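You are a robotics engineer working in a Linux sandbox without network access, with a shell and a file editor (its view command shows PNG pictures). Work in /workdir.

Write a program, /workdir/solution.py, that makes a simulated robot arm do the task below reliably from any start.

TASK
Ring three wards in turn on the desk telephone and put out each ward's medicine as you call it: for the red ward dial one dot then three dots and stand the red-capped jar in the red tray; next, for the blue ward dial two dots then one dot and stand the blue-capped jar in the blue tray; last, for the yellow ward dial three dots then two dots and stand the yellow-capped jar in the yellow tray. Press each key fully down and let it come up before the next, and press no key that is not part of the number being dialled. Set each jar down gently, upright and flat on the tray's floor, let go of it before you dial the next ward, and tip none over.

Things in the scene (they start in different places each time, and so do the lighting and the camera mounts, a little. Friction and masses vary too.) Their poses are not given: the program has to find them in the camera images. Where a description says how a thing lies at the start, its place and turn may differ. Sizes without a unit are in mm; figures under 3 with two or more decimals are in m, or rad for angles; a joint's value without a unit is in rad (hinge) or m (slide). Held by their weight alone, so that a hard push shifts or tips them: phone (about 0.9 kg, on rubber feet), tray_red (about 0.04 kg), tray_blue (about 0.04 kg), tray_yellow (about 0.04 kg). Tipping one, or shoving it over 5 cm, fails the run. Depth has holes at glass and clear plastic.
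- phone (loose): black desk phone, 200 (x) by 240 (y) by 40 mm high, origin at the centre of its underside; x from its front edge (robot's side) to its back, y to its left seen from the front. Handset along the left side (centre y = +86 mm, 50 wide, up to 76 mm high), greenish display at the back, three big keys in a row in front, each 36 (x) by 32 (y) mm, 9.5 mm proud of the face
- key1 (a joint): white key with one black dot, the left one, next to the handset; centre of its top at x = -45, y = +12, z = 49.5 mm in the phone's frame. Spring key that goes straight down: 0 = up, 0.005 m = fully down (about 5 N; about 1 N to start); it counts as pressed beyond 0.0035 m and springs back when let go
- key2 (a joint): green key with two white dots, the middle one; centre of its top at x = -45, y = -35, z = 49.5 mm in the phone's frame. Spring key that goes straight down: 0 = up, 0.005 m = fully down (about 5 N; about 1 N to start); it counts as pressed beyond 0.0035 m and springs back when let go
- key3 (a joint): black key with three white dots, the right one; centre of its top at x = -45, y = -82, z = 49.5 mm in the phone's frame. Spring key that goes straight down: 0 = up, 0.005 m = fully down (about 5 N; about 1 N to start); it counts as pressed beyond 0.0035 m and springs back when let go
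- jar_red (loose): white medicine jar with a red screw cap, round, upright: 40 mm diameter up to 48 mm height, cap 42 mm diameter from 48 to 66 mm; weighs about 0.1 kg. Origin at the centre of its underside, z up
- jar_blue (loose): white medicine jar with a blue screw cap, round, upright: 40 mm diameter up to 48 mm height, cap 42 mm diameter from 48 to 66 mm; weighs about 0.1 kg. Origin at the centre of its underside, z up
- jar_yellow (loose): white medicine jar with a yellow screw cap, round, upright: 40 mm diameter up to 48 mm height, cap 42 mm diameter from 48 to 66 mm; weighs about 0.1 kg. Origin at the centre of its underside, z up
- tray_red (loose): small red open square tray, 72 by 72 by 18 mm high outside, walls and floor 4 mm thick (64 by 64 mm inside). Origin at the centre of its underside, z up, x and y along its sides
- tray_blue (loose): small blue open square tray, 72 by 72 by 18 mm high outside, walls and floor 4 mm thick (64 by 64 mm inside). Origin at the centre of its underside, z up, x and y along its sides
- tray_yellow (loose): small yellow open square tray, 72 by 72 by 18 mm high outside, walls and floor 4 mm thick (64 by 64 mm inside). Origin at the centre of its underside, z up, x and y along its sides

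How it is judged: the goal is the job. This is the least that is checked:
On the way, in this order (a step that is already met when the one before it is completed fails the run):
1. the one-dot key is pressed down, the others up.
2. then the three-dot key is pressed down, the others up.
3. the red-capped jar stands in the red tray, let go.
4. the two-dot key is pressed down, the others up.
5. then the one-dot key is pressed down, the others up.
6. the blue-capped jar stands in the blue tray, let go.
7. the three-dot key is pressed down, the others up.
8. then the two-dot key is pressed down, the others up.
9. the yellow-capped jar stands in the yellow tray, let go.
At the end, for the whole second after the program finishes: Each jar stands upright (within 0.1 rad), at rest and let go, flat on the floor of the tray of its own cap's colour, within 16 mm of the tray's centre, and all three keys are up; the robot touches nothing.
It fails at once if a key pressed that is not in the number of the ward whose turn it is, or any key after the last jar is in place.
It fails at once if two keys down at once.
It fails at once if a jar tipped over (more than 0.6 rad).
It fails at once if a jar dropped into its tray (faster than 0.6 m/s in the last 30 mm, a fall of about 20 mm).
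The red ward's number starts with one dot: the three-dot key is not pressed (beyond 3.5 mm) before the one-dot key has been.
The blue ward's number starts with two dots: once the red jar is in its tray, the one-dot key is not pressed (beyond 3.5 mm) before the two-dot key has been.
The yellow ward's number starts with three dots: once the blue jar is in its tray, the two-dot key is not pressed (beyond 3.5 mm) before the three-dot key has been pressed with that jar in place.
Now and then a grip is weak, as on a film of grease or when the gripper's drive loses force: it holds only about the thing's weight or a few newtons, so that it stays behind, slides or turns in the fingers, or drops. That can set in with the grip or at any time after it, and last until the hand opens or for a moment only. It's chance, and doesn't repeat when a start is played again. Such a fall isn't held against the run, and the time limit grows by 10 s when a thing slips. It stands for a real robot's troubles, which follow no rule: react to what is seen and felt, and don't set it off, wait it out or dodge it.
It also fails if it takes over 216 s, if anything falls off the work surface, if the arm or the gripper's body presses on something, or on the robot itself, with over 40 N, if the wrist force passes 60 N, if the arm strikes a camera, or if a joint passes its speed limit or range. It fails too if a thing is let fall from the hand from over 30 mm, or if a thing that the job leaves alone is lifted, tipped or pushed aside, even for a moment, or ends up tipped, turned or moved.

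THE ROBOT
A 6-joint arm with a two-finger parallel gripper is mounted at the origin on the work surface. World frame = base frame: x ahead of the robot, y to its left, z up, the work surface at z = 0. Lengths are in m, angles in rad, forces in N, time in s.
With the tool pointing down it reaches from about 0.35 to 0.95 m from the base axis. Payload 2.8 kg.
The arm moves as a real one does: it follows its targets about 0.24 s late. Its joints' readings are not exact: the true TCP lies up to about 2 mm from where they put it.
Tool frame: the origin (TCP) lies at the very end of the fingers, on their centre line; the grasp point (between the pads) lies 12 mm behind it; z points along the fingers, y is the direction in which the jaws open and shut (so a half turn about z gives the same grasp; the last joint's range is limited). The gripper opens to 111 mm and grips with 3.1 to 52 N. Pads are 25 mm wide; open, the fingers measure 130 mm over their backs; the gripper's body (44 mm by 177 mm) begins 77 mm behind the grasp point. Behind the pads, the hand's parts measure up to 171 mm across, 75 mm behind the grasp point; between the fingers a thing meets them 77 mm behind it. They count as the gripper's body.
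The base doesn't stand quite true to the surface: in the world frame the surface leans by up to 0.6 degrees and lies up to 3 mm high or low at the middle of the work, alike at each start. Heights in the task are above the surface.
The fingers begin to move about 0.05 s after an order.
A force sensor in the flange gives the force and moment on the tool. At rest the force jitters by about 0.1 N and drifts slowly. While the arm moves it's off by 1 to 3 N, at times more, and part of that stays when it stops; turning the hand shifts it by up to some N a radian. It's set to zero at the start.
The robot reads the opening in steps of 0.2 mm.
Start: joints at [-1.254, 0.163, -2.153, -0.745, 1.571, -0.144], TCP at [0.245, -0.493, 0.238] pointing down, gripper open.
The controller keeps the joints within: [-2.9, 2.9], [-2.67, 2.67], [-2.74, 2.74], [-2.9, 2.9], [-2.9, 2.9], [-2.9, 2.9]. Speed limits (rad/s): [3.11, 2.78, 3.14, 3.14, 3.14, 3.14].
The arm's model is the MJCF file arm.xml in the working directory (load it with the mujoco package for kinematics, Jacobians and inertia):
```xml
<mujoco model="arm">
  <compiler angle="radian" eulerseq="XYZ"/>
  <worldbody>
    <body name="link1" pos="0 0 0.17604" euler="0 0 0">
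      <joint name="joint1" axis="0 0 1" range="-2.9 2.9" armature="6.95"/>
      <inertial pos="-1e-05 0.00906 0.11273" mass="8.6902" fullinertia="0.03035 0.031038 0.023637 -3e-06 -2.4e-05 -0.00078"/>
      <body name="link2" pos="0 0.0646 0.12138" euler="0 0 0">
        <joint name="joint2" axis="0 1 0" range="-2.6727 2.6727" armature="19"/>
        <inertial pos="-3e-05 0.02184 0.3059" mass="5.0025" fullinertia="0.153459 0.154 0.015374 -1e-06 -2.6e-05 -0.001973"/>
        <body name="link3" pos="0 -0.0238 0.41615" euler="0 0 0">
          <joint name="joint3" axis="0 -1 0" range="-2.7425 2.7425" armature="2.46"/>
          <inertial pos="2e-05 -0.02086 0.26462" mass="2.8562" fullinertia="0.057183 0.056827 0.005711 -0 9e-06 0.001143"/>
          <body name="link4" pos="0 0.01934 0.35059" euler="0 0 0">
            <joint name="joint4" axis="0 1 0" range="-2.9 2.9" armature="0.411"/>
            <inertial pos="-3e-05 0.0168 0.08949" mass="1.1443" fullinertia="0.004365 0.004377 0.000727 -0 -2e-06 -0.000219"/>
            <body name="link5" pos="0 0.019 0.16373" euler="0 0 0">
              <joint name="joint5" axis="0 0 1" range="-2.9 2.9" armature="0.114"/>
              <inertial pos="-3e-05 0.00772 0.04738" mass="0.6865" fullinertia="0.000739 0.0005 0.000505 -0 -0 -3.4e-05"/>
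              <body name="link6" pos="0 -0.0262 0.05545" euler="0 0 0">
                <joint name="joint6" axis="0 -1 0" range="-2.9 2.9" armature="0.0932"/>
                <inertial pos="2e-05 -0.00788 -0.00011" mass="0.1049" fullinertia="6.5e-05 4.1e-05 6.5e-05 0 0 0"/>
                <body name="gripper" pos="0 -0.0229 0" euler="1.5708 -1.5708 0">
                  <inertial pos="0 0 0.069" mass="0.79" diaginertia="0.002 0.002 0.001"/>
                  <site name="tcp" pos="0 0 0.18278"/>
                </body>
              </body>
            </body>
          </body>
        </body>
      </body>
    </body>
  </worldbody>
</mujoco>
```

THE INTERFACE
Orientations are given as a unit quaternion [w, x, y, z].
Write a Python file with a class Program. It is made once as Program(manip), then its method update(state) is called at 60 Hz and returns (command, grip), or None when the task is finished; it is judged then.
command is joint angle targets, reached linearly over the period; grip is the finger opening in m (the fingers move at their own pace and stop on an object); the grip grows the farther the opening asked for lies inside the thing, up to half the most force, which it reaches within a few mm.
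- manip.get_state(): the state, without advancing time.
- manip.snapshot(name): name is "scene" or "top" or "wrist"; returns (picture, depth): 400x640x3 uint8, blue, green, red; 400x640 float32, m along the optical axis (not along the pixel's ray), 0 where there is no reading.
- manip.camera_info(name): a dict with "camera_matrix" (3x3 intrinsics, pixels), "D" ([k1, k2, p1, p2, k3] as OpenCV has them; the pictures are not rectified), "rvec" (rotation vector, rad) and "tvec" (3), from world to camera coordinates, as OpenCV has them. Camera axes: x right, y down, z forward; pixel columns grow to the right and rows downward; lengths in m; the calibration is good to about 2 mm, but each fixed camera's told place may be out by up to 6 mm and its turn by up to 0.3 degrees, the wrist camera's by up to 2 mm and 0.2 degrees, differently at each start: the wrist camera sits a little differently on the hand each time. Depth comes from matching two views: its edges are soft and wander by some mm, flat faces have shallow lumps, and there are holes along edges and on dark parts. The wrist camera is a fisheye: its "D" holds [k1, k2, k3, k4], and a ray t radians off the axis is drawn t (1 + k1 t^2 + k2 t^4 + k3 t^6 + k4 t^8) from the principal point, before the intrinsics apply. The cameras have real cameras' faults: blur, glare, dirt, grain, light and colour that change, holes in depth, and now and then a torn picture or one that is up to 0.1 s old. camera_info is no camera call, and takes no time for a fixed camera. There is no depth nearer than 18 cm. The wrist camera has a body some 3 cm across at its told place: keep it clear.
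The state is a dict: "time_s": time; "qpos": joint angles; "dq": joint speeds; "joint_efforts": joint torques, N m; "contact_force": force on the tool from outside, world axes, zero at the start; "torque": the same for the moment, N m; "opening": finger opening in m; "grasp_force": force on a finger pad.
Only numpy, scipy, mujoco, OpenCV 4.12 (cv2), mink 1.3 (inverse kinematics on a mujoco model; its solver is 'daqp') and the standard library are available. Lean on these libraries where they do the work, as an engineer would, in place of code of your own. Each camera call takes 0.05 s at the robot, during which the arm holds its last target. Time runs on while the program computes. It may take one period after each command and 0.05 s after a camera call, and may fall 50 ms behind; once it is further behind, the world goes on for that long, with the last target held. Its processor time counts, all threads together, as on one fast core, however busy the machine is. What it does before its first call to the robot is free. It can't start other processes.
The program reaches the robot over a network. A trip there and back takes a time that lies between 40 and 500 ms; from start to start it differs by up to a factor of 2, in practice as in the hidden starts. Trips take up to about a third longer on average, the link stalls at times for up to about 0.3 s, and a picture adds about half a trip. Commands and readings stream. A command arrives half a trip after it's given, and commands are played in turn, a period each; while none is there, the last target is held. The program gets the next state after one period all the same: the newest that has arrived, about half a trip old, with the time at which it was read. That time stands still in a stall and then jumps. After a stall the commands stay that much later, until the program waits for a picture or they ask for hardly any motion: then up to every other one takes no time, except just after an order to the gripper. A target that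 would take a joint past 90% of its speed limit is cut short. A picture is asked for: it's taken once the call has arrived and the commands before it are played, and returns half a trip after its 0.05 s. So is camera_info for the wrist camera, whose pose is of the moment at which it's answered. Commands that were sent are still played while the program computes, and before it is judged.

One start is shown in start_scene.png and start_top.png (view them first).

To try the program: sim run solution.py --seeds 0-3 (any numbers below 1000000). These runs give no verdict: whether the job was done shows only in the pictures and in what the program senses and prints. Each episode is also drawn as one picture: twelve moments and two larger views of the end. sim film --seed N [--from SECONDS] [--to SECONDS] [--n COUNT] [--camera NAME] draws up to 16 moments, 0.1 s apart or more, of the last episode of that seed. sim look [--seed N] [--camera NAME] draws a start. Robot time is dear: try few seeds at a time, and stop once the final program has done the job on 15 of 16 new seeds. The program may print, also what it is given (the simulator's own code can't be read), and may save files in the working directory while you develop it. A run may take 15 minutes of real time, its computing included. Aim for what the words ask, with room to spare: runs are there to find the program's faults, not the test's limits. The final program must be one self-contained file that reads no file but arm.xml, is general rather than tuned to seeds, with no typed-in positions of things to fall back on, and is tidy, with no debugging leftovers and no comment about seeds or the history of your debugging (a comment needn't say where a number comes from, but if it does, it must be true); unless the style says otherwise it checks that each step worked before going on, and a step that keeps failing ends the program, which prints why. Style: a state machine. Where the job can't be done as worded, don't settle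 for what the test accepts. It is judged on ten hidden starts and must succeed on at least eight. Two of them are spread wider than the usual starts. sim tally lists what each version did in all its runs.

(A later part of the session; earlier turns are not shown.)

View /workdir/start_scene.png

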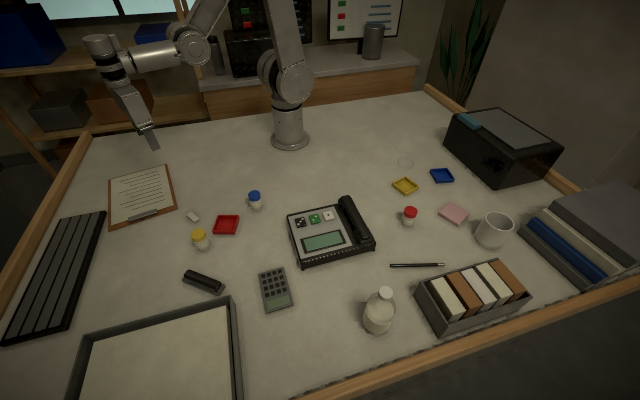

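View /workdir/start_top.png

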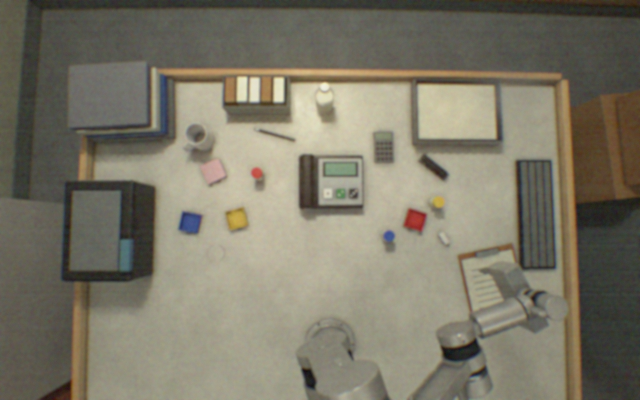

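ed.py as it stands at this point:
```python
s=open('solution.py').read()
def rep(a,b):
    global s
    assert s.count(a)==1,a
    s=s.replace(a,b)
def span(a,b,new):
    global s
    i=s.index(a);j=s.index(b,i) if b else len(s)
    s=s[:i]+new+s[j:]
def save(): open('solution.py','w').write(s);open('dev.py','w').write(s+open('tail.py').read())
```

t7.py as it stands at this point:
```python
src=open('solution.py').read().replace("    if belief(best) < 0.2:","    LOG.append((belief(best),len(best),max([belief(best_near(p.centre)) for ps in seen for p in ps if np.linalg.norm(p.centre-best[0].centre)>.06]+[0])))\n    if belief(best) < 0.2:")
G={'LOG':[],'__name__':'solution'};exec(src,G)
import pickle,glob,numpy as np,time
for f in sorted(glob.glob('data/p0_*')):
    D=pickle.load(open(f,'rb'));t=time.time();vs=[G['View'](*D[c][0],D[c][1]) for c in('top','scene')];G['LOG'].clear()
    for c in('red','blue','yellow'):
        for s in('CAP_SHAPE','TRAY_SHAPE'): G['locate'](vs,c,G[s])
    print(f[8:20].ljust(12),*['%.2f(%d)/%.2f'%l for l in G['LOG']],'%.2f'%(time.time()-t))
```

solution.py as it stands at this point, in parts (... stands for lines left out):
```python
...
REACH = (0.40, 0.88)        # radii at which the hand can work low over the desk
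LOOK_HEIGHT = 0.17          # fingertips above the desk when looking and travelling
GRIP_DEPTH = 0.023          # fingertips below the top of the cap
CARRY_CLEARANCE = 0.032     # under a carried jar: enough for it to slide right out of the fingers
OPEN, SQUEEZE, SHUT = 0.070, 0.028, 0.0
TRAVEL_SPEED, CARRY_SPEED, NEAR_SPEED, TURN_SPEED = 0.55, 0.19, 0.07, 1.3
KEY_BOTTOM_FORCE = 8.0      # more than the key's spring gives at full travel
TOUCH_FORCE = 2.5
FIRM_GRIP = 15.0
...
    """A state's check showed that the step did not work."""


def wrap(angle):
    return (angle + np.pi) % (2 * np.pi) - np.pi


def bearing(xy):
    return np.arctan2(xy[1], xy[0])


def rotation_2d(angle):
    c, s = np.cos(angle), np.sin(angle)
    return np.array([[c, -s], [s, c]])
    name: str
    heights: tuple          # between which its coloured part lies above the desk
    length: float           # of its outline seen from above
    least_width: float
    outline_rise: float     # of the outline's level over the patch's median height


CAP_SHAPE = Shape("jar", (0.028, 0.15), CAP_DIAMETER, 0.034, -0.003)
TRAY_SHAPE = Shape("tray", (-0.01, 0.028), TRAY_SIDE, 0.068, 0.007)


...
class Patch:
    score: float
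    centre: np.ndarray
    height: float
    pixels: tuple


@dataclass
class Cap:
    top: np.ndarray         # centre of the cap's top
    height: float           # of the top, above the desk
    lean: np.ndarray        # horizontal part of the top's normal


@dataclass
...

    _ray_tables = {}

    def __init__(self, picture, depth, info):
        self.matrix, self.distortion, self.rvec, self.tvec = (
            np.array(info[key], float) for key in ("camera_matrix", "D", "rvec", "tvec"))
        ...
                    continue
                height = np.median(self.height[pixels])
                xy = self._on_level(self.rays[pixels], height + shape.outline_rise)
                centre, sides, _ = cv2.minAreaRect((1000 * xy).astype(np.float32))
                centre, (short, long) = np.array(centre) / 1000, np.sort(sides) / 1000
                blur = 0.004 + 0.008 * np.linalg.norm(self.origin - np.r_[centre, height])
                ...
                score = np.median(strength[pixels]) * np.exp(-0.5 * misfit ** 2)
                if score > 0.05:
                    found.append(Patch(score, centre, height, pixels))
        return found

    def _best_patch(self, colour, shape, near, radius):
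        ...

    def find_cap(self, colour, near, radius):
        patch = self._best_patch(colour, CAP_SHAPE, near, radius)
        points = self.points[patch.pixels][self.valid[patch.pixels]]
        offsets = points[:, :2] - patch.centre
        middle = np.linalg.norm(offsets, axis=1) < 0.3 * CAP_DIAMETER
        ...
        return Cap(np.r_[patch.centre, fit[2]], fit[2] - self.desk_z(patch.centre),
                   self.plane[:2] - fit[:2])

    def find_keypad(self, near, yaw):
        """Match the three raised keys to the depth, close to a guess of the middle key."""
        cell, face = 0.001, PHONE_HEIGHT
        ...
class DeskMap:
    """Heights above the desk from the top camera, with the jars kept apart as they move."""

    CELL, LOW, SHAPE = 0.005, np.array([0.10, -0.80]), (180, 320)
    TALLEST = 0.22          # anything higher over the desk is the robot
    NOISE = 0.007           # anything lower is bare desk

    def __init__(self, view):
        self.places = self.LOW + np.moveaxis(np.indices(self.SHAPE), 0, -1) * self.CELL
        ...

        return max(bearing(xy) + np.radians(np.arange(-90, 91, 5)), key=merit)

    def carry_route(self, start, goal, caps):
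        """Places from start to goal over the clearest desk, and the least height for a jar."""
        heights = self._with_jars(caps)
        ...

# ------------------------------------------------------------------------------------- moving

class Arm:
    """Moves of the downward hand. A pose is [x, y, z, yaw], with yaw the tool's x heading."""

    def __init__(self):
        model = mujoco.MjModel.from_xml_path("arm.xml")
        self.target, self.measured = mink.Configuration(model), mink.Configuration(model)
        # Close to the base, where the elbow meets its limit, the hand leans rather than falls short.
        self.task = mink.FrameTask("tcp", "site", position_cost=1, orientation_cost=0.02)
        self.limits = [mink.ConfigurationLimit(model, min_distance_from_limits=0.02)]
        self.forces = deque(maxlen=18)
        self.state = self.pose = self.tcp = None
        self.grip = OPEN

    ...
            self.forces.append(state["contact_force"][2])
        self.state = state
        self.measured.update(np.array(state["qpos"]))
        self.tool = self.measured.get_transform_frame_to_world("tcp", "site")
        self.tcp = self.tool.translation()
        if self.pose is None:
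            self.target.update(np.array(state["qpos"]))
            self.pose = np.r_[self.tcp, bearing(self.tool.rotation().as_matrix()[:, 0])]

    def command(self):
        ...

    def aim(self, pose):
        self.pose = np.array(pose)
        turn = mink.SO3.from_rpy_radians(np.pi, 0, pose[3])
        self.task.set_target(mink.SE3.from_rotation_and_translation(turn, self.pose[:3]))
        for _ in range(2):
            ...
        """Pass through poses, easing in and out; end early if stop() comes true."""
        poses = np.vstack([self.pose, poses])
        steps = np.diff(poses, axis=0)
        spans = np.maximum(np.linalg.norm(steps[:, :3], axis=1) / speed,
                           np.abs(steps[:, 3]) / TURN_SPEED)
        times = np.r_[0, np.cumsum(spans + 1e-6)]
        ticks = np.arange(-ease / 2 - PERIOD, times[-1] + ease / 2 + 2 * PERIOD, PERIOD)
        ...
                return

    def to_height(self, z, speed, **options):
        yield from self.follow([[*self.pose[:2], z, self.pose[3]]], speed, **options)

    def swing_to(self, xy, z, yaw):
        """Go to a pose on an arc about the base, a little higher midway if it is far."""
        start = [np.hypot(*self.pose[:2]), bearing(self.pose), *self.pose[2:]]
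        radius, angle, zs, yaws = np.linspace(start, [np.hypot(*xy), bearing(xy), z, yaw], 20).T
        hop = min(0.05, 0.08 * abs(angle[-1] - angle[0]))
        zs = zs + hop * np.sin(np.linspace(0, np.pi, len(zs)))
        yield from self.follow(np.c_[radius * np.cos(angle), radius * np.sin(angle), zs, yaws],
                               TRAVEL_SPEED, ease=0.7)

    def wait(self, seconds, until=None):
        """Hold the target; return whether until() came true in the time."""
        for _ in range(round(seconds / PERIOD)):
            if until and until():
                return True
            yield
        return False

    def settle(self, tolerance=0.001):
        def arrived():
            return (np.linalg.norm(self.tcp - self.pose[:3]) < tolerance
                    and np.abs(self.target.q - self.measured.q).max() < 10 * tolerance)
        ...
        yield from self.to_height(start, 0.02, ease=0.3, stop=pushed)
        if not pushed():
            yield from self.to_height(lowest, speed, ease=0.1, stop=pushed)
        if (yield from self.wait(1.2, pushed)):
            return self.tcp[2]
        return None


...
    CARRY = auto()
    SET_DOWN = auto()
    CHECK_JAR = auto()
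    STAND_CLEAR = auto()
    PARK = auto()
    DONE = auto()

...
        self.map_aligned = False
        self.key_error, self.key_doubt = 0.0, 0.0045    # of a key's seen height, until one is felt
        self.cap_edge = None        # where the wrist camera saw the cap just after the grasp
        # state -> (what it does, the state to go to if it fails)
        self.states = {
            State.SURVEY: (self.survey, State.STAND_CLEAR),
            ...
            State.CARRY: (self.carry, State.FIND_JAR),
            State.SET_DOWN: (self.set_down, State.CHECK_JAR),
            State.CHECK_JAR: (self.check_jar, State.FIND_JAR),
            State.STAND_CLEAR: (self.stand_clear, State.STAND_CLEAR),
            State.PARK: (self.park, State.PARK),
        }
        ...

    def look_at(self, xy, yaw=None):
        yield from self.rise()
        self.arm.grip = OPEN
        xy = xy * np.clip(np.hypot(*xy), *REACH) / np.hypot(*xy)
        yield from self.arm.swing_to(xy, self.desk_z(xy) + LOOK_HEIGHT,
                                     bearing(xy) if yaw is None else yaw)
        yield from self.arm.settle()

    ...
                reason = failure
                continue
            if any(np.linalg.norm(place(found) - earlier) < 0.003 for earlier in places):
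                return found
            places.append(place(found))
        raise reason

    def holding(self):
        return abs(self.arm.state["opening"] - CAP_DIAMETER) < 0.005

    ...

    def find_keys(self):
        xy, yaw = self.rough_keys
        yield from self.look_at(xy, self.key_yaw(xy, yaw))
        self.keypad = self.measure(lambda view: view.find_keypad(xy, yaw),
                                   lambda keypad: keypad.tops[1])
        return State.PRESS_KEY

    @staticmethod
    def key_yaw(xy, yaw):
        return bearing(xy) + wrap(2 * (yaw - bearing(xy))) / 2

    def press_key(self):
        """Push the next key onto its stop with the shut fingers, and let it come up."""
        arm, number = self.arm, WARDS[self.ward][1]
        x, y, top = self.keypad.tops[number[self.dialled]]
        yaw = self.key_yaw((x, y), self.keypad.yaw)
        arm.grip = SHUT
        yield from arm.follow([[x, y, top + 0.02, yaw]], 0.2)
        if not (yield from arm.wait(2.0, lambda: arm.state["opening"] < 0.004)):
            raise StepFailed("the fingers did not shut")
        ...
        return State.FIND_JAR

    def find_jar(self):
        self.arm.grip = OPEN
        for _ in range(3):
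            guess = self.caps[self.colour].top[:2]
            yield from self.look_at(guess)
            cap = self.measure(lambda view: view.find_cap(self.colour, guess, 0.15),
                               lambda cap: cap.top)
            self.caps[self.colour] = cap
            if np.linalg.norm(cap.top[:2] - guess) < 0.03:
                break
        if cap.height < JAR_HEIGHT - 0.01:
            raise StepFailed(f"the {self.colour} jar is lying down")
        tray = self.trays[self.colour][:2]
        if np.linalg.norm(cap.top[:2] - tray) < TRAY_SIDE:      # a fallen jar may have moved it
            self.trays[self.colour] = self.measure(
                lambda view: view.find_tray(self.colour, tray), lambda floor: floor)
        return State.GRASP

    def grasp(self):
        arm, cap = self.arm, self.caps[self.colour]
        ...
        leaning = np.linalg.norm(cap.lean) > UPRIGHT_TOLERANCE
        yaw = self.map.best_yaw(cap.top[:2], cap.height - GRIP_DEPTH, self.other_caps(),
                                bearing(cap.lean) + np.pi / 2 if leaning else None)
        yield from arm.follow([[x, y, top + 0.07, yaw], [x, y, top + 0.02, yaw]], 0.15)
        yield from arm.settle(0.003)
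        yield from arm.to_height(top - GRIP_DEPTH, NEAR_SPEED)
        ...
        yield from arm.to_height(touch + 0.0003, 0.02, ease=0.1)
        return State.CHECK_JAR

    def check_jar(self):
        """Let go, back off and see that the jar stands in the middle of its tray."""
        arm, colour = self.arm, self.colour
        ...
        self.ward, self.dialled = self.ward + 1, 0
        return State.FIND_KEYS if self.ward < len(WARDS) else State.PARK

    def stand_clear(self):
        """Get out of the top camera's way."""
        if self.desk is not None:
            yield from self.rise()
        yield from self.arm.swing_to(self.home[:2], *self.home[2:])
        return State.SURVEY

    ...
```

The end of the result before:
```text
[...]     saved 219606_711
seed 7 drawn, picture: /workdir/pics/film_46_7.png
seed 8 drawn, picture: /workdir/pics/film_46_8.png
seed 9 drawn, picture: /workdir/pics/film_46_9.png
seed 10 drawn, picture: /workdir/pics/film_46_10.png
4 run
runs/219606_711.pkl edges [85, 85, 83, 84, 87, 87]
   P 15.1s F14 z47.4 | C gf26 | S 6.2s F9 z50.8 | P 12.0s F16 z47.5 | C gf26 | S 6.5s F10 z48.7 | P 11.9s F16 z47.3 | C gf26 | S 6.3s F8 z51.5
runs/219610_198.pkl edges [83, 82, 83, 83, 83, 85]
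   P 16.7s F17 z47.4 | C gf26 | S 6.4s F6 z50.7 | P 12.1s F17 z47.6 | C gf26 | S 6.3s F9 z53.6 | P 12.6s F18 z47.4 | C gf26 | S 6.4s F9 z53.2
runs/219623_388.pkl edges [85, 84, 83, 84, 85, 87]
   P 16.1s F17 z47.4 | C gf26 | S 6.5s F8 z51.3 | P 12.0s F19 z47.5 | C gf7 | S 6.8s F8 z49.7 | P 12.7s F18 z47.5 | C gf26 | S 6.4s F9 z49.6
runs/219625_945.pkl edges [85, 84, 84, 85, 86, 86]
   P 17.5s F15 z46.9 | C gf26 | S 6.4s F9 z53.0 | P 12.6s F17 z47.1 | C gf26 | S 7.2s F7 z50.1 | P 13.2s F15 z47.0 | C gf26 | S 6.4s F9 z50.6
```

```bash
cd /workdir; cat > inject.py <<'E'

_B=Program
MAX_FAILURES=9
class Program(_B):
    plan={0:[.25,.06],1:[.12,.03],2:[.2,.004]}
    t=0
    def find_keys(self):
        self.dialled=2
        yield
        return State.FIND_TRAY
    def carry(self):
        self.active=True
        try: return (yield from super().carry())
        finally: self.active=False
    def update(self,st):
        r=super().update(st)
        if r is None: return r
        if getattr(self,'active',False) and self.plan[self.ward] and self.t<=0:
            d=np.linalg.norm(self.arm.tcp[:2]-self.trays[self.colour][:2])
            if d<self.plan[self.ward][0] and np.abs(st['dq']).max()>.02 and self.arm.tcp[2]>.075:
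                print('inject',st['time_s'],self.plan[self.ward].pop(0),self.arm.tcp);self.t=12
        self.t-=1
        return (r[0],.044) if self.t>0 else r
E
cat solution.py inject.py tail.py > probe4.py; sim run probe4.py --seeds 1; sim run probe4.py --seeds 13
```

```text
seed 1: stopped at 117.02 s: the program stopped with an error, or used up its computing time (117.02 s, 3.43 s of it while the program computed)
  peaks (forces smoothed over 0.04 s; joint_speed as a share of its limit): {'wrist_N': 1.45, 'joint_speed': 0.4}
  printed:
    Traceback (most recent call last):
      File "/workdir/probe4.py", line 856, in update
        pickle.dump((s.log, s.shots), open(f'/workdir/runs/{n}.pkl', 'wb'))
        ~~~~~~~~~~~^^^^^^^^^^^^^^^^^^^^^^^^^^^^^^^^^^^^^^^^^^^^^^^^^^^^^^^^
    OSError: [Errno 27] File too large
    inject 18.9667 0.25 [0.4608 0.2351 0.0934]
    19.6 s: CARRY failed: the red jar slipped from the fingers
    22.1 s: FIND_JAR failed: the red jar is not to be seen
    34.5 s: FIND_JAR failed: the red jar is lying down
    46.0 s: FIND_JAR failed: the red jar is lying down
    57.5 s: FIND_JAR failed: the red jar is lying down
    69.1 s: FIND_JAR failed: the red jar is lying down
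    81.1 s: FIND_JAR failed: the red jar is lying down
    92.9 s: FIND_JAR failed: the red jar is lying down
    104.5 s: FIND_JAR failed: the red jar is lying down
    116.0 s: FIND_JAR failed: the red jar is lying down
    Giving up: FIND_JAR keeps failing.
    SURVEY@0 FIND_KEYS@0 FIND_TRAY@1 FIND_JAR@5 GRASP@8 CARRY@14 FIND_JAR@20 STAND_CLE@22 SURVEY@27 FIND_TRAY@27 FIND_JAR@32 STAND_CLE@34 SURVEY@38 FIND_TRAY@39 FIND_JAR@43 STAND_CLE@46 SURVEY@50 FIND_TRAY@50 FIND_JAR@55 STAND_CLE@58 SURVEY@61 FIND_TRAY@62 FIND_JAR@66 STAND_CLE@69 SURVEY@73 FIND_TRAY@73 FIND_JAR@78 STAND_CLE@81 SURVEY@85 FIND_TRAY@85 FIND_JAR@90 STAND_CLE@93 SURVEY@96 FIND_TRAY@97 FIND_JAR@102 STAND_CLE@104 SURVEY@108 FIND_TRAY@109 FIND_JAR@113 
    saved 219819_995
seed 1 drawn, picture: /workdir/pics/film_47_1.png
1 run
seed 13: stopped at 116.16 s: the program stopped with an error, or used up its computing time (116.16 s, 2.86 s of it while the program computed)
  peaks (forces smoothed over 0.04 s; joint_speed as a share of its limit): {'wrist_N': 3.1, 'joint_speed': 0.3}
  printed:
    Traceback (most recent call last):
      File "/workdir/probe4.py", line 856, in update
        pickle.dump((s.log, s.shots), open(f'/workdir/runs/{n}.pkl', 'wb'))
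        ~~~~~~~~~~~^^^^^^^^^^^^^^^^^^^^^^^^^^^^^^^^^^^^^^^^^^^^^^^^^^^^^^^^
    OSError: [Errno 27] File too large
    inject 17.8083 0.25 [ 0.4368 -0.1449  0.0827]
    18.5 s: CARRY failed: the red jar slipped from the fingers
    21.2 s: FIND_JAR failed: the red jar is not to be seen
    32.8 s: FIND_JAR failed: the red jar is not to be seen
    44.3 s: FIND_JAR failed: the red jar is lying down
    55.7 s: FIND_JAR failed: the red jar is lying down
    66.9 s: FIND_JAR failed: the red jar is not to be seen
    78.5 s: FIND_JAR failed: the red jar is not to be seen
    90.0 s: FIND_JAR failed: the red jar is lying down
    101.7 s: FIND_JAR failed: the red jar is not to be seen
    113.5 s: FIND_JAR failed: the red jar is not to be seen
    Giving up: FIND_JAR keeps failing.
    SURVEY@0 FIND_KEYS@0 FIND_TRAY@1 FIND_JAR@4 GRASP@8 CARRY@13 FIND_JAR@19 STAND_CLE@21 SURVEY@26 FIND_TRAY@26 FIND_JAR@30 STAND_CLE@33 SURVEY@37 FIND_TRAY@38 FIND_JAR@42 STAND_CLE@44 SURVEY@49 FIND_TRAY@49 FIND_JAR@53 STAND_CLE@56 SURVEY@59 FIND_TRAY@60 FIND_JAR@64 STAND_CLE@67 SURVEY@71 FIND_TRAY@72 FIND_JAR@76 STAND_CLE@78 SURVEY@83 FIND_TRAY@84 FIND_JAR@87 STAND_CLE@90 SURVEY@94 FIND_TRAY@95 FIND_JAR@99 STAND_CLE@102 SURVEY@106 FIND_TRAY@107 FIND_JAR@111 
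    saved 220028_163
seed 13 drawn, picture: /workdir/pics/film_48_13.png
1 run
```

```bash
cd /workdir; rm runs/219819_995.pkl runs/220028_163.pkl; sim film --seed 1 --from 19.2 --to 20.7 --n 16 --camera wrist; sim film --seed 13 --from 18.0 --to 19.5 --n 16 --camera wrist
```

```text
picture: /workdir/pics/part_1_1.png
picture: /workdir/pics/part_2_13.png
```

View /workdir/pics/part_1_1.png

View /workdir/pics/part_2_13.png

View /workdir/pics/film_48_13.png

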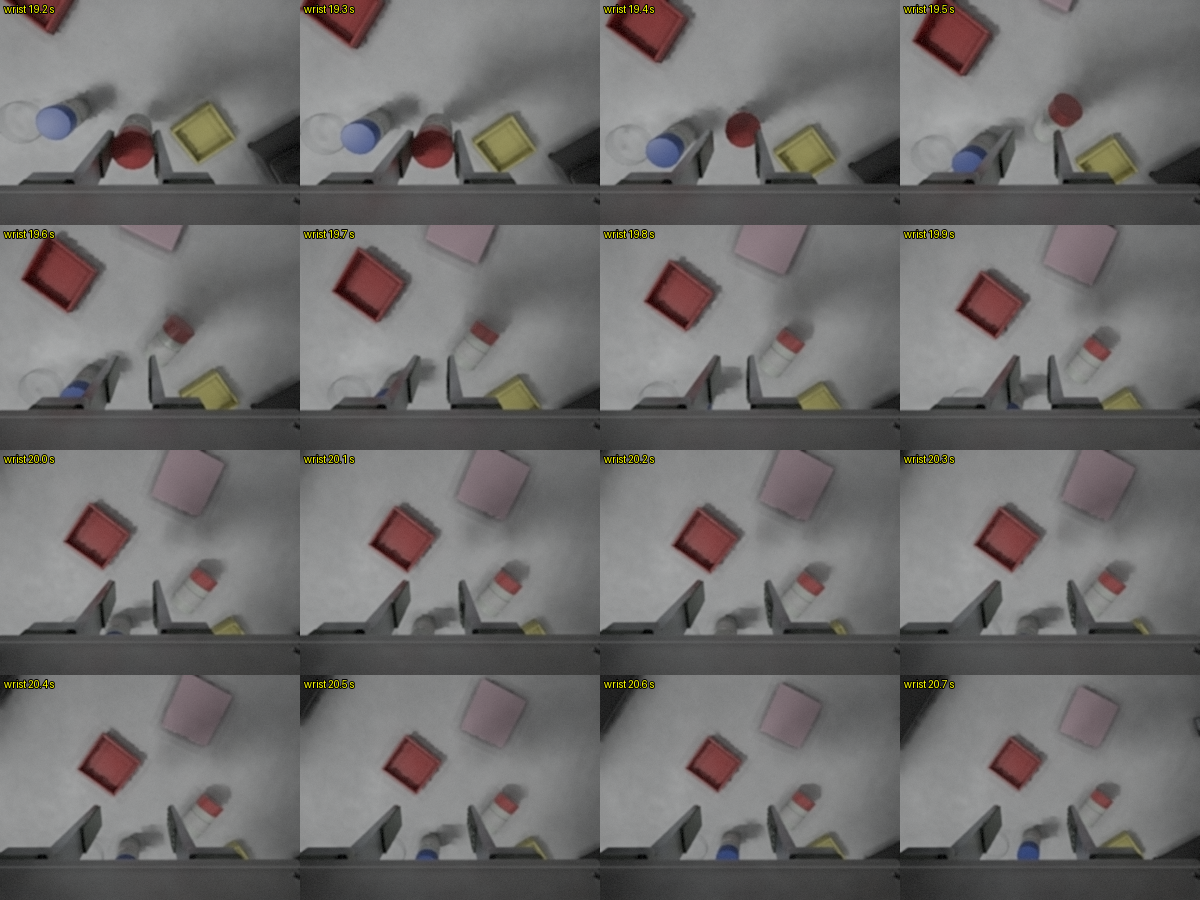

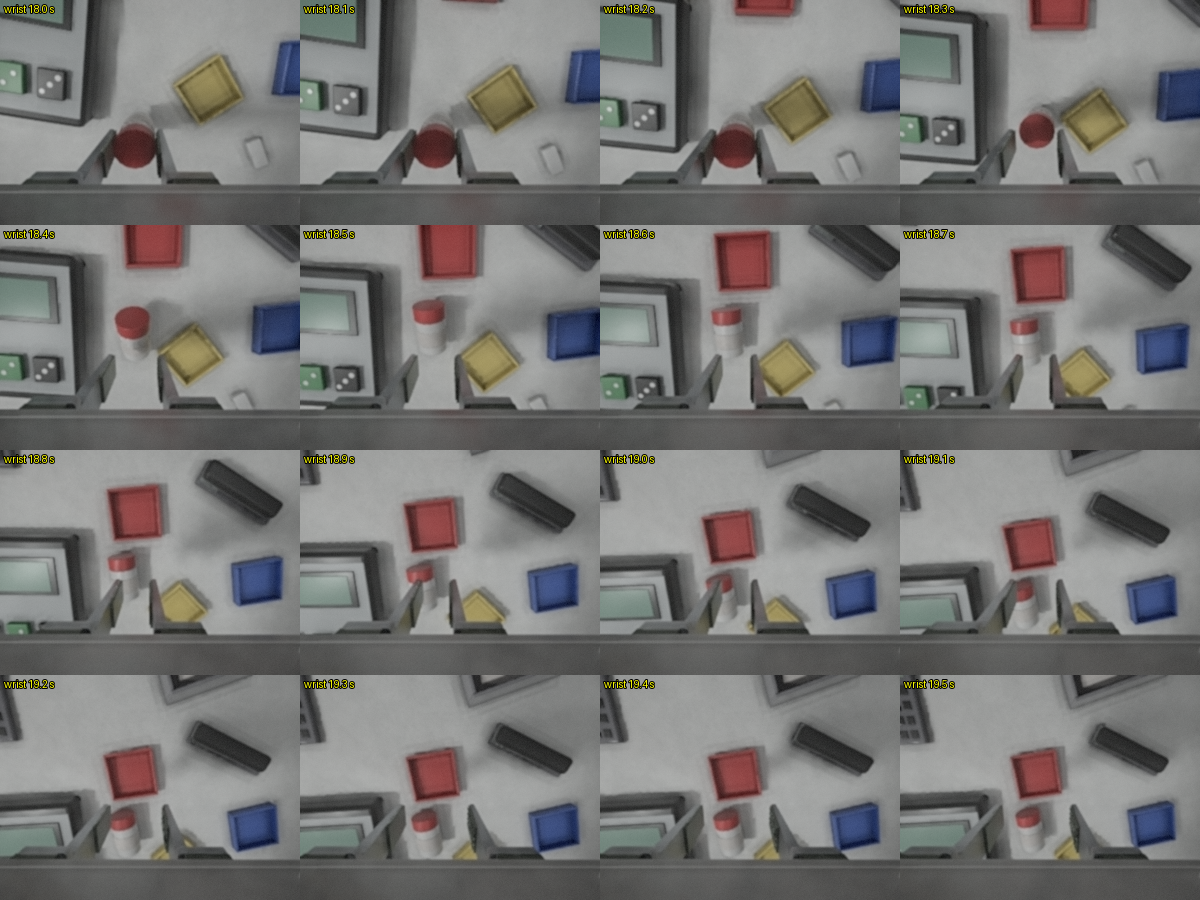

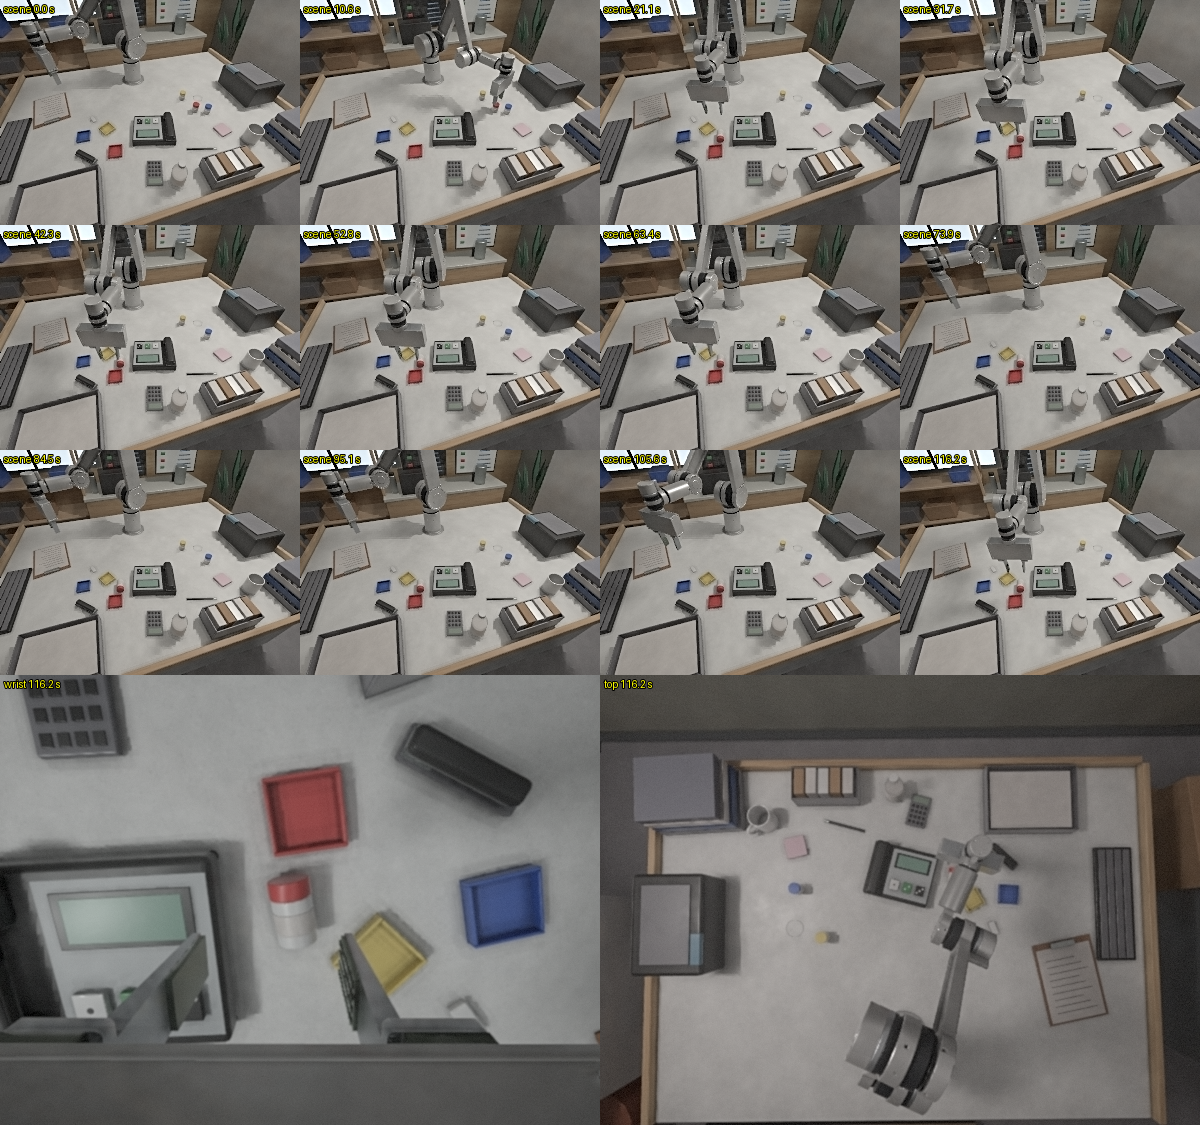

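```bash
cd /workdir; python3 - <<'E'
from ed import *
# --- seeing
rep('''    least_width: float
''','''    width: float
    narrow_credit: float    # what an outline of the right length but too narrow still counts for
''')
rep('CAP_DIAMETER, 0.034, -0.003)','CAP_DIAMETER, 0.036, 0.5, -0.003)')
rep('TRAY_SIDE, 0.068, 0.007)','TRAY_SIDE, 0.068, 0.0, 0.007)')
rep('''    height: float
    pixels: tuple''','''    height: float
    width: float
    across: np.ndarray      # the direction of the outline's shorter side
    pixels: tuple''')
rep('''    lean: np.ndarray        # horizontal part of the top's normal
''','''    lean: np.ndarray        # horizontal part of the jar's axis, from bottom to cap
    lying: bool = False
''')
rep('''    top: np.ndarray         # centre of the cap's top
''','''    top: np.ndarray         # the middle of the cap's upper side
''')
span('                centre, sides, _ = cv2.minAreaRect','        return found','''                centre, sides, degrees = cv2.minAreaRect((1000 * xy).astype(np.float32))
                centre, (short, long) = np.array(centre) / 1000, np.sort(sides) / 1000
                blur = 0.004 + 0.008 * np.linalg.norm(self.origin - np.r_[centre, height])
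                misfits = np.array([long - shape.length, max(shape.width - short, 0)]) / blur
                length_fit, width_fit = np.exp(-0.5 * misfits ** 2)
                if short > 0.012:
                    width_fit = max(width_fit, shape.narrow_credit)
                score = np.median(strength[pixels]) * length_fit * width_fit
                if score > 0.05:
                    across = rotation_2d(np.radians(degrees))[:, np.argmin(sides)]
                    found.append(Patch(score, centre, height, short, across, pixels))
''')
rep('''        points = self.points[patch.pixels][self.valid''','''        raised = patch.height - JAR_HEIGHT
        if raised < -0.011 or (patch.width < 0.032 and not -0.004 < raised < 0.008):
            return self._lying_cap(patch)
        points = self.points[patch.pixels][self.valid''')
rep('''    def find_keypad(self''','''    def _lying_cap(self, patch):
        """A cap seen from its side: the jar's body lies on the side where the depth is round."""
        height = np.percentile(self.height[patch.pixels], 85)
        body = centred_grid((9, 9), 0.004) - [JAR_HEIGHT / 2, 0]
        profile = height - CAP_DIAMETER / 2 + np.sqrt((CAP_DIAMETER / 2) ** 2 - body[..., 1] ** 2)

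        def misfit(axis):
            places = patch.centre + body @ rotation_2d(bearing(axis)).T
            return np.mean(np.abs(self._heights_at(places, height) - profile))

        axis = min(patch.across, -patch.across, key=misfit)
        return Cap(np.r_[patch.centre, self.desk_z(patch.centre) + height], height, axis, True)

    def find_keypad(self''')
rep('np.array([0.10, -0.80]), (180, 320)','np.array([-0.10, -0.80]), (220, 320)')
rep('''    def carry_route(self''','''    def clear_spot(self, start, goal, caps):
        """A place on the way with bare desk and room for the hand to lean to either side."""
        heights = self._with_jars(caps)[::2, ::2]
        places = self.places[::2, ::2]
        spots = [rotation_2d(angle) @ [radius, 0]
                 for angle in np.radians(np.arange(-80, 81, 5)) for radius in (0.46, 0.52, 0.58, 0.64)]
        spots.sort(key=lambda xy: np.linalg.norm(xy - start) + np.linalg.norm(xy - goal))
        for xy in spots:
            local = (places - xy) @ rotation_2d(bearing(xy))
            if (heights[in_box(local, 0, (0.06, 0.07))].max() < 0.01
                    and heights[in_box(local, 0, (0.11, 0.20))].max() < 0.035):
                return xy
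        raise StepFailed("there is no clear place to stand the jar up")

    def carry_route(self''')
# --- moving
span('class Arm:','    def __init__','''class Arm:
    """Moves of the hand. A pose is [x, y, z, yaw, tilt].

    Yaw is the heading of the tool's x axis. With no tilt the fingers point straight down; a tilt
    leans the hand towards that heading.
    """

''')
rep('self.state = self.pose = self.tcp = None','self.state = self.pose = self.tcp = None')
rep('''        self.tool = self.measured.get_transform_frame_to_world("tcp", "site")
        self.tcp = self.tool.translation()''','''        tool = self.measured.get_transform_frame_to_world("tcp", "site")
        self.tcp = tool.translation()''')
rep('bearing(self.tool.rotation().as_matrix()[:, 0])]','bearing(tool.rotation().as_matrix()[:, 0]), 0]')
rep('from_rpy_radians(np.pi, 0, pose[3])','from_rpy_radians(np.pi, pose[4], pose[3])')
rep('''        spans = np.maximum(np.linalg.norm(steps[:, :3], axis=1) / speed,
                           np.abs(steps[:, 3]) / TURN_SPEED)''','''        spans = np.maximum(np.linalg.norm(steps[:, :3], axis=1) / speed,
                           np.max(np.abs(steps[:, 3:]) / [TURN_SPEED, TILT_SPEED], axis=1))''')
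rep('[[*self.pose[:2], z, self.pose[3]]]','[[*self.pose[:2], z, *self.pose[3:]]]')
span('        start = [np.hypot(*self.pose','    def wait(','''        start = [np.hypot(*self.pose[:2]), bearing(self.pose), *self.pose[2:]]
        poses = np.linspace(start, [np.hypot(*xy), bearing(xy), z, yaw, 0], 20)
        radius, angle = poses[:, :2].T.copy()
        poses[:, :2] = np.c_[radius * np.cos(angle), radius * np.sin(angle)]
        hop = min(0.05, 0.08 * abs(angle[-1] - angle[0]))
        poses[:, 2] += hop * np.sin(np.linspace(0, np.pi, len(poses)))
        yield from self.follow(poses, TRAVEL_SPEED, ease=0.7)

    def tilt_to(self, tilt, **options):
        """Lean the hand about the point between its pads."""
        yaw, tilts = self.pose[3], np.linspace(self.pose[4], tilt, 12)
        back = PAD_SETBACK * np.c_[np.cos(yaw) * np.sin(tilts), np.sin(yaw) * np.sin(tilts),
                                   np.cos(tilts)]
        tips = self.pose[:3] + back[0] - back
        yield from self.follow(np.c_[tips, np.full(len(tips), yaw), tilts], NEAR_SPEED, **options)

''')
rep('''        if (yield from self.wait(1.2, pushed)):
            return self.tcp[2]
        return None''','''        yield from self.wait(1.5, lambda: pushed() or self.tcp[2] < lowest + 0.0003)
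        return self.tcp[2] if pushed() else None''')
rep('''TRAVEL_SPEED, CARRY_SPEED, NEAR_SPEED, TURN_SPEED = 0.55, 0.19, 0.07, 1.3
''','''TRAVEL_SPEED, CARRY_SPEED, NEAR_SPEED, TURN_SPEED, TILT_SPEED = 0.55, 0.17, 0.07, 1.3, 0.6
''')
rep('''CARRY_CLEARANCE =''','''PAD_SETBACK = 0.012         # from the fingertips to the point between the pads
LYING_GRIP = 0.027          # from a lying jar's bottom to where it is held
LYING_HANG = 0.012          # of a lying jar below the fingertips
CARRY_CLEARANCE =''')
rep('[[x, y, top + 0.02, yaw]], 0.2)','[[x, y, top + 0.02, yaw, 0]], 0.2)')
rep('self.home[:2], *self.home[2:])','self.home[:2], *self.home[2:4])')
# --- states
rep('''    STAND_CLEAR = auto()
''','''    GRASP_LYING = auto()
    LAY_OUT = auto()
    STAND_UP = auto()
    STAND_CLEAR = auto()
''')
rep('''            State.STAND_CLEAR: (''','''            State.GRASP_LYING: (self.grasp_lying, State.FIND_JAR),
            State.LAY_OUT: (self.lay_out, State.FIND_JAR),
            State.STAND_UP: (self.stand_up, State.FIND_JAR),
            State.STAND_CLEAR: (''')
rep('''        if cap.height < JAR_HEIGHT - 0.01:
            raise StepFailed(f"the {self.colour} jar is lying down")
''','')
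rep('''        return State.GRASP
''','''        return State.GRASP_LYING if cap.lying else State.GRASP
''')
rep('guess, 0.15)','guess, 0.2)')
rep('''    @staticmethod
    def key_yaw(xy, yaw):
        return bearing(xy) + wrap(2 * (yaw - bearing(xy))) / 2

''','')
s2=open('solution.py').read()
rep('self.look_at(xy, self.key_yaw(xy, yaw))','self.look_at(xy, outward_yaw(xy, yaw))')
rep('self.key_yaw((x, y), self.keypad.yaw)','outward_yaw((x, y), self.keypad.yaw)')
rep('''def wrap(angle):
    return (angle + np.pi) % (2 * np.pi) - np.pi


''','')
rep('''def rotation_2d''','''def outward_yaw(xy, yaw):
    """Of a yaw and its opposite, which give the same grasp, the one facing away from the base."""
    return bearing(xy) + (yaw - bearing(xy) + np.pi / 2) % np.pi - np.pi / 2


def rotation_2d''')
span('    def holding(self)','    # States','''    def lost(self):
        return abs(self.arm.state["opening"] - CAP_DIAMETER) > 0.006

    def check_holding(self):
        if self.lost():
            raise StepFailed(f"the {self.colour} jar slipped from the fingers")

    def check_grip(self):
        if self.lost():
            raise StepFailed(f"the fingers did not close on the {self.colour} jar")
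        if self.arm.state["grasp_force"] < FIRM_GRIP:
            raise StepFailed(f"the grip on the {self.colour} jar is weak")

    def close_fingers(self):
        arm = self.arm
        arm.grip = SQUEEZE
        yield from arm.wait(1.5, lambda: arm.state["grasp_force"] > FIRM_GRIP and not self.lost())
        yield from arm.wait(0.2)
        self.check_grip()

    def open_fingers(self, opening=OPEN):
        arm = self.arm
        arm.grip = opening
        if not (yield from arm.wait(2.0, lambda: arm.state["opening"] > opening - 0.004)):
            raise StepFailed("the fingers did not open")

    def take_jar_to(self, xy, desk_z, yaw, hang):
        """Carry the held jar low and over open desk, noting where it is in case it drops."""
        arm, cap = self.arm, self.caps[self.colour]
        route, least = self.map.carry_route(arm.pose[:2], xy, self.other_caps())
        zs = np.linspace(cap.top[2] - cap.height, desk_z, len(route)) + least
        zs += CARRY_CLEARANCE + hang
        yaws = np.linspace(arm.pose[3], yaw, len(route))

        def dropped():
            cap.top[:2] = arm.tcp[:2]
            return self.lost()

        yield from arm.to_height(max(zs[0], arm.pose[2] + 0.02), NEAR_SPEED, stop=dropped)
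        self.check_holding()
        yield from arm.follow(np.c_[route, zs, yaws, np.zeros(len(zs))], CARRY_SPEED, stop=dropped)
        self.check_holding()
        yield from arm.settle(0.002)
        dropped()
        self.check_holding()

    def touch_down(self, start, lowest, speed):
        """Lower the held jar until what is under it takes its weight."""
        yield from self.arm.settle()
        self.check_holding()
        touch = yield from self.arm.feel_down(start, lowest, speed, TOUCH_FORCE)
        if touch is None:
            raise StepFailed(f"the {self.colour} jar was not felt to touch down")
        yield from self.arm.to_height(touch + 0.0003, 0.02, ease=0.1)

''')
span('        yield from arm.follow([[x, y, top + 0.07, yaw]','    def check_jar','''        yield from arm.follow([[x, y, top + 0.07, yaw, 0], [x, y, top + 0.02, yaw, 0]], 0.15)
        yield from arm.settle(0.003)
        yield from arm.to_height(top - GRIP_DEPTH, NEAR_SPEED)
        yield from arm.settle()
        yield from self.close_fingers()
        self.cap_edge = held_cap_edge(self.manip.snapshot("wrist")[0])
        yield
        self.check_grip()
        return State.CARRY

    def carry(self):
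        tray, hang = self.trays[self.colour], JAR_HEIGHT - GRIP_DEPTH
        yaw = self.map.best_yaw(tray[:2], TRAY_FLOOR + hang, self.other_caps())
        yield from self.take_jar_to(tray[:2], tray[2] - TRAY_FLOOR, yaw, hang)
        return State.SET_DOWN

    def set_down(self):
        arm = self.arm
        standing = self.trays[self.colour][2] + JAR_HEIGHT - GRIP_DEPTH
        # Creep past the height at which emptied fingers would land on the cap of a fallen jar.
        for margin, speed in ((0.004, NEAR_SPEED), (-0.004, 0.006)):
            yield from arm.to_height(standing + GRIP_DEPTH + margin, speed, ease=0.2, stop=self.lost)
            self.check_holding()
        edge = held_cap_edge(self.manip.snapshot("wrist")[0])
        yield
        self.check_holding()
        if abs(edge - self.cap_edge) <= 3:
            yield from arm.to_height(standing + 0.006, 0.04, ease=0.3)
            yield from self.touch_down(standing + 0.002, standing - 0.006, 0.002)
        else:
            print(f"The {self.colour} jar has slid in the fingers: feeling all the way down.")
            yield from self.touch_down(arm.pose[2], standing - 0.006, 0.003)
        return State.CHECK_JAR

''')
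rep('''        arm.grip = OPEN
        if not (yield from arm.wait(2.0, lambda: arm.state["opening"] > OPEN - 0.004)):
            raise StepFailed("the fingers did not open")
''','''        yield from self.open_fingers()
''')
rep('''    def stand_clear(self):''','''    def grasp_lying(self):
        """Take a fallen jar from above, across its body."""
        arm, cap = self.arm, self.caps[self.colour]
        x, y = cap.top[:2] - cap.lean * (JAR_HEIGHT - CAP_LENGTH / 2 - LYING_GRIP)
        top, yaw = cap.top[2], outward_yaw((x, y), bearing(cap.lean))
        self.cap_side = np.sign(np.cos(yaw - bearing(cap.lean)))
        arm.grip = NARROW
        yield from arm.follow([[x, y, top + 0.07, yaw, 0], [x, y, top + 0.006, yaw, 0]], 0.15)
        yield from arm.settle(0.002)
        blocked = yield from arm.feel_down(arm.pose[2], top - CAP_DIAMETER + LYING_HANG, 0.015, 4.0)
        if blocked is not None:
            yield from arm.to_height(blocked + 0.001, 0.02, ease=0.1)
            if blocked > top - CAP_DIAMETER / 2:
                raise StepFailed(f"the fingers find no room beside the {self.colour} jar")
        yield from self.close_fingers()
        return State.LAY_OUT

    def lay_out(self):
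        """Lay the fallen jar on clear desk, square to the arm, so the wrist can roll it up."""
        arm, cap = self.arm, self.caps[self.colour]
        spot = self.map.clear_spot(arm.pose[:2], self.trays[self.colour][:2], self.other_caps())
        desk_z = cap.top[2] - cap.height + self.desk_z(spot) - self.desk_z(cap.top)
        yaw = bearing(spot) + np.copysign(np.pi / 2, arm.pose[3] - bearing(arm.pose))
        yield from self.take_jar_to(spot, desk_z, yaw, LYING_HANG)
        resting = desk_z + LYING_HANG
        yield from arm.to_height(resting + 0.014, 0.05, ease=0.3)
        yield from self.touch_down(arm.pose[2], resting - 0.007, 0.005)
        yield from self.open_fingers(NARROW)
        return State.STAND_UP

    def stand_up(self):
        """Take the laid-out jar with the hand leaning to its cap, and turn it a quarter turn."""
        arm, lean = self.arm, self.cap_side * np.pi / 4
        yield from arm.tilt_to(lean)
        yield from arm.settle()
        yield from self.close_fingers()
        lying = arm.pose[2]
        standing = lying + LYING_GRIP - LYING_HANG - PAD_SETBACK
        yield from arm.to_height(lying + 0.025, NEAR_SPEED, ease=0.3)
        yield from arm.tilt_to(-lean, stop=self.lost)
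        self.check_holding()
        yield from arm.to_height(standing + 0.012, 0.04, ease=0.3)
        yield from self.touch_down(arm.pose[2], standing - 0.012, 0.005)
        yield from self.open_fingers()
        yield from arm.to_height(arm.pose[2] + 0.06, NEAR_SPEED, ease=0.3)
        return State.FIND_JAR

    def stand_clear(self):''')
rep('OPEN, SQUEEZE, SHUT = 0.070, 0.028, 0.0','OPEN, NARROW, SQUEEZE, SHUT = 0.070, 0.058, 0.028, 0.0      # finger openings')
rep('''        # state -> (what''','''        self.cap_side = None        # +1 if a held lying jar's cap is towards the tool's x, else -1
        # state -> (what''')
save()
E
python3 - <<'E'
t=open('/workdir/tail.py').read()
t=t.replace("pickle.dump((s.log, s.shots), open(f'/workdir/runs/{n}.pkl', 'wb'))","pickle.dump((s.log, s.shots[:48]), open(f'/workdir/runs/{n}.pkl', 'wb'))")
t=t.replace("            return r\n        return g","            if k.name == 'FIND_JAR' and s.caps[s.colour].lying: print(s.caps[s.colour])\n            return r\n        return g")
open('/workdir/tail.py','w').write(t)
E
python3 -c "from ed import *; save()"; python3 t7.py | awk '{print $2,$4,$6}' | paste - - -
cat > t8.py <<'E'
from solution import *
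import pickle,glob
np.set_printoptions(precision=2,suppress=True,linewidth=170)
for f in sorted(glob.glob('data/p0_*'))[::3]:
    D=pickle.load(open(f,'rb'));v=View(*D['top'][0],D['top'][1]);M=DeskMap(v)
    print(M.clear_spot(np.array([.5,-.3]),np.array([.5,-.3]),[]),M.clear_spot(np.array([.5,.3]),np.array([.5,.3]),[]),M.find_phone())
for side in (1,-1):
  for sg in(1,-1):
    a=Arm();st=dict(time_s=0,qpos=[-1.254,.163,-2.153,-.745,1.571,-.144],contact_force=[0,0,0]);a.read(st)
    xy=rotation_2d(1.2)@[.46,0];list(a.swing_to(xy,.012,1.2+sg*np.pi/2))
    for t in(side*.785,-side*.785):
        Q=np.array([a.target.q.copy() for _ in a.tilt_to(t)]);print(Q[-1],abs(np.diff(Q,axis=0)).max()*60,a.target.data.xpos[3:,2],np.linalg.norm(a.task.compute_error(a.target)).round(5))
E
python3 t8.py
```

```text
1.09(2)/0.00 0.82(2)/0.08 0.99(2)/0.00	1.09(2)/0.13 1.06(2)/0.00 1.01(2)/0.00	0.60(2)/0.10 1.08(2)/0.00 0.60(2)/0.10
1.04(2)/0.00 1.04(2)/0.00 0.87(2)/0.00	0.83(2)/0.10 0.79(2)/0.15 0.74(2)/0.30	0.99(2)/0.00 0.99(2)/0.11 0.92(2)/0.05
1.14(2)/0.16 1.11(2)/0.00 1.02(2)/0.21	1.07(2)/0.35 1.21(2)/0.00 0.92(2)/0.00	1.24(2)/0.24 0.87(2)/0.00 0.88(2)/0.24
1.05(2)/0.00 1.04(2)/0.07 0.92(2)/0.00	1.25(2)/0.00 1.10(2)/0.00 0.93(2)/0.06	1.12(2)/0.07 1.03(2)/0.00 0.90(2)/0.00
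0.95(2)/0.00 1.08(2)/0.00 0.95(2)/0.00	0.68(2)/0.00 1.06(2)/0.00 0.72(2)/0.00	0.74(2)/0.00 0.91(2)/0.00 0.66(2)/0.00
0.91(2)/0.00 1.14(2)/0.00 1.01(2)/0.00	1.23(2)/0.00 1.12(2)/0.07 1.02(2)/0.10	0.98(2)/0.00 1.14(2)/0.00 0.74(2)/0.00
1.09(2)/0.20 0.63(2)/0.00 0.85(2)/0.23	1.19(2)/0.32 1.01(2)/0.00 1.06(2)/0.36	0.94(2)/0.00 1.03(2)/0.00 0.81(2)/0.00
0.93(2)/0.00 1.00(2)/0.21 0.80(2)/0.00	1.02(2)/0.06 0.83(2)/0.00 0.94(2)/0.23	1.03(2)/0.00 1.09(2)/0.09 0.96(2)/0.05
0.82(2)/0.18 0.73(2)/0.07 0.86(2)/0.12	1.04(2)/0.24 0.79(2)/0.00 0.96(2)/0.18	1.09(2)/0.00 0.77(2)/0.06 0.71(2)/0.00
0.99(2)/0.25 1.08(2)/0.00 0.82(2)/0.29	0.97(2)/0.00 0.95(2)/0.09 0.87(2)/0.00	1.21(2)/0.11 1.24(2)/0.00 0.98(2)/0.11
0.84(2)/0.08 1.04(2)/0.00 0.96(2)/0.00	1.04(2)/0.07 0.82(2)/0.00 0.74(2)/0.13	1.09(2)/0.00 1.12(2)/0.00 0.77(2)/0.00
[ 0.38 -0.26] [0.19 0.42] (array([ 0.58, -0.04]), np.float64(-0.2617993877991494))
[ 0.35 -0.3 ] [0.12 0.44] (array([0.49, 0.1 ]), np.float64(-0.2617993877991494))
[ 0.3  -0.43] [0.33 0.4 ] (array([ 0.64, -0.08]), np.float64(-0.08726646259971647))
[0.42 0.19] [0.4  0.23] (array([ 0.48, -0.17]), np.float64(0.08726646259971647))
[ 0.41 -0.49] [0.3  0.43] (array([0.5 , 0.03]), np.float64(-0.17453292519943295))
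[ 0.43 -0.3 ] [0.3  0.35] (array([0.52, 0.03]), np.float64(0.2617993877991494))
[ 0.19 -0.42] [0.2  0.55] (array([0.44, 0.06]), np.float64(-0.08726646259971647))
[ 0.35 -0.3 ] [0.52 0.37] (array([ 0.59, -0.03]), np.float64(-0.08726646259971647))
[ 0.41 -0.49] [0.33 0.33] (array([ 0.44, -0.05]), np.float64(0.2617993877991494))
[ 0.55 -0.32] [0.2  0.55] (array([0.57, 0.  ]), np.float64(-0.3490658503988659))
[ 0.26 -0.38] [0.26 0.45] (array([ 0.48, -0.01]), np.float64(0.08726646259971647))
[ 1.36  0.89 -2.43 -1.58  0.8  -1.34] 0.6029247414097139 [0.56 0.21 0.19 0.16 0.14] 0.0
[ 0.71  0.67 -2.41 -1.07  2.24 -2.22] 0.767313610305953 [0.62 0.27 0.2  0.16 0.14] 0.0
[ 0.71  0.67 -2.41 -1.07  2.24  0.93] 0.7669302773543452 [0.62 0.27 0.2  0.16 0.14] 0.0
[ 1.36  0.89 -2.43 -1.58  0.8   1.8 ] 0.767313493015882 [0.56 0.21 0.19 0.16 0.14] 0.0
[ 0.71  0.67 -2.41 -1.07  2.24 -2.22] 0.7669307828679095 [0.62 0.27 0.2  0.16 0.14] 0.0
[ 1.36  0.89 -2.43 -1.58  0.8  -1.34] 0.767314054229411 [0.56 0.21 0.19 0.16 0.14] 0.0
[ 1.36  0.89 -2.43 -1.58  0.8   1.8 ] 0.6029226834371615 [0.56 0.21 0.19 0.16 0.14] 0.0
[ 0.71  0.67 -2.41 -1.07  2.24  0.93] 0.7673130490646063 [0.62 0.27 0.2  0.16 0.14] 0.0
```

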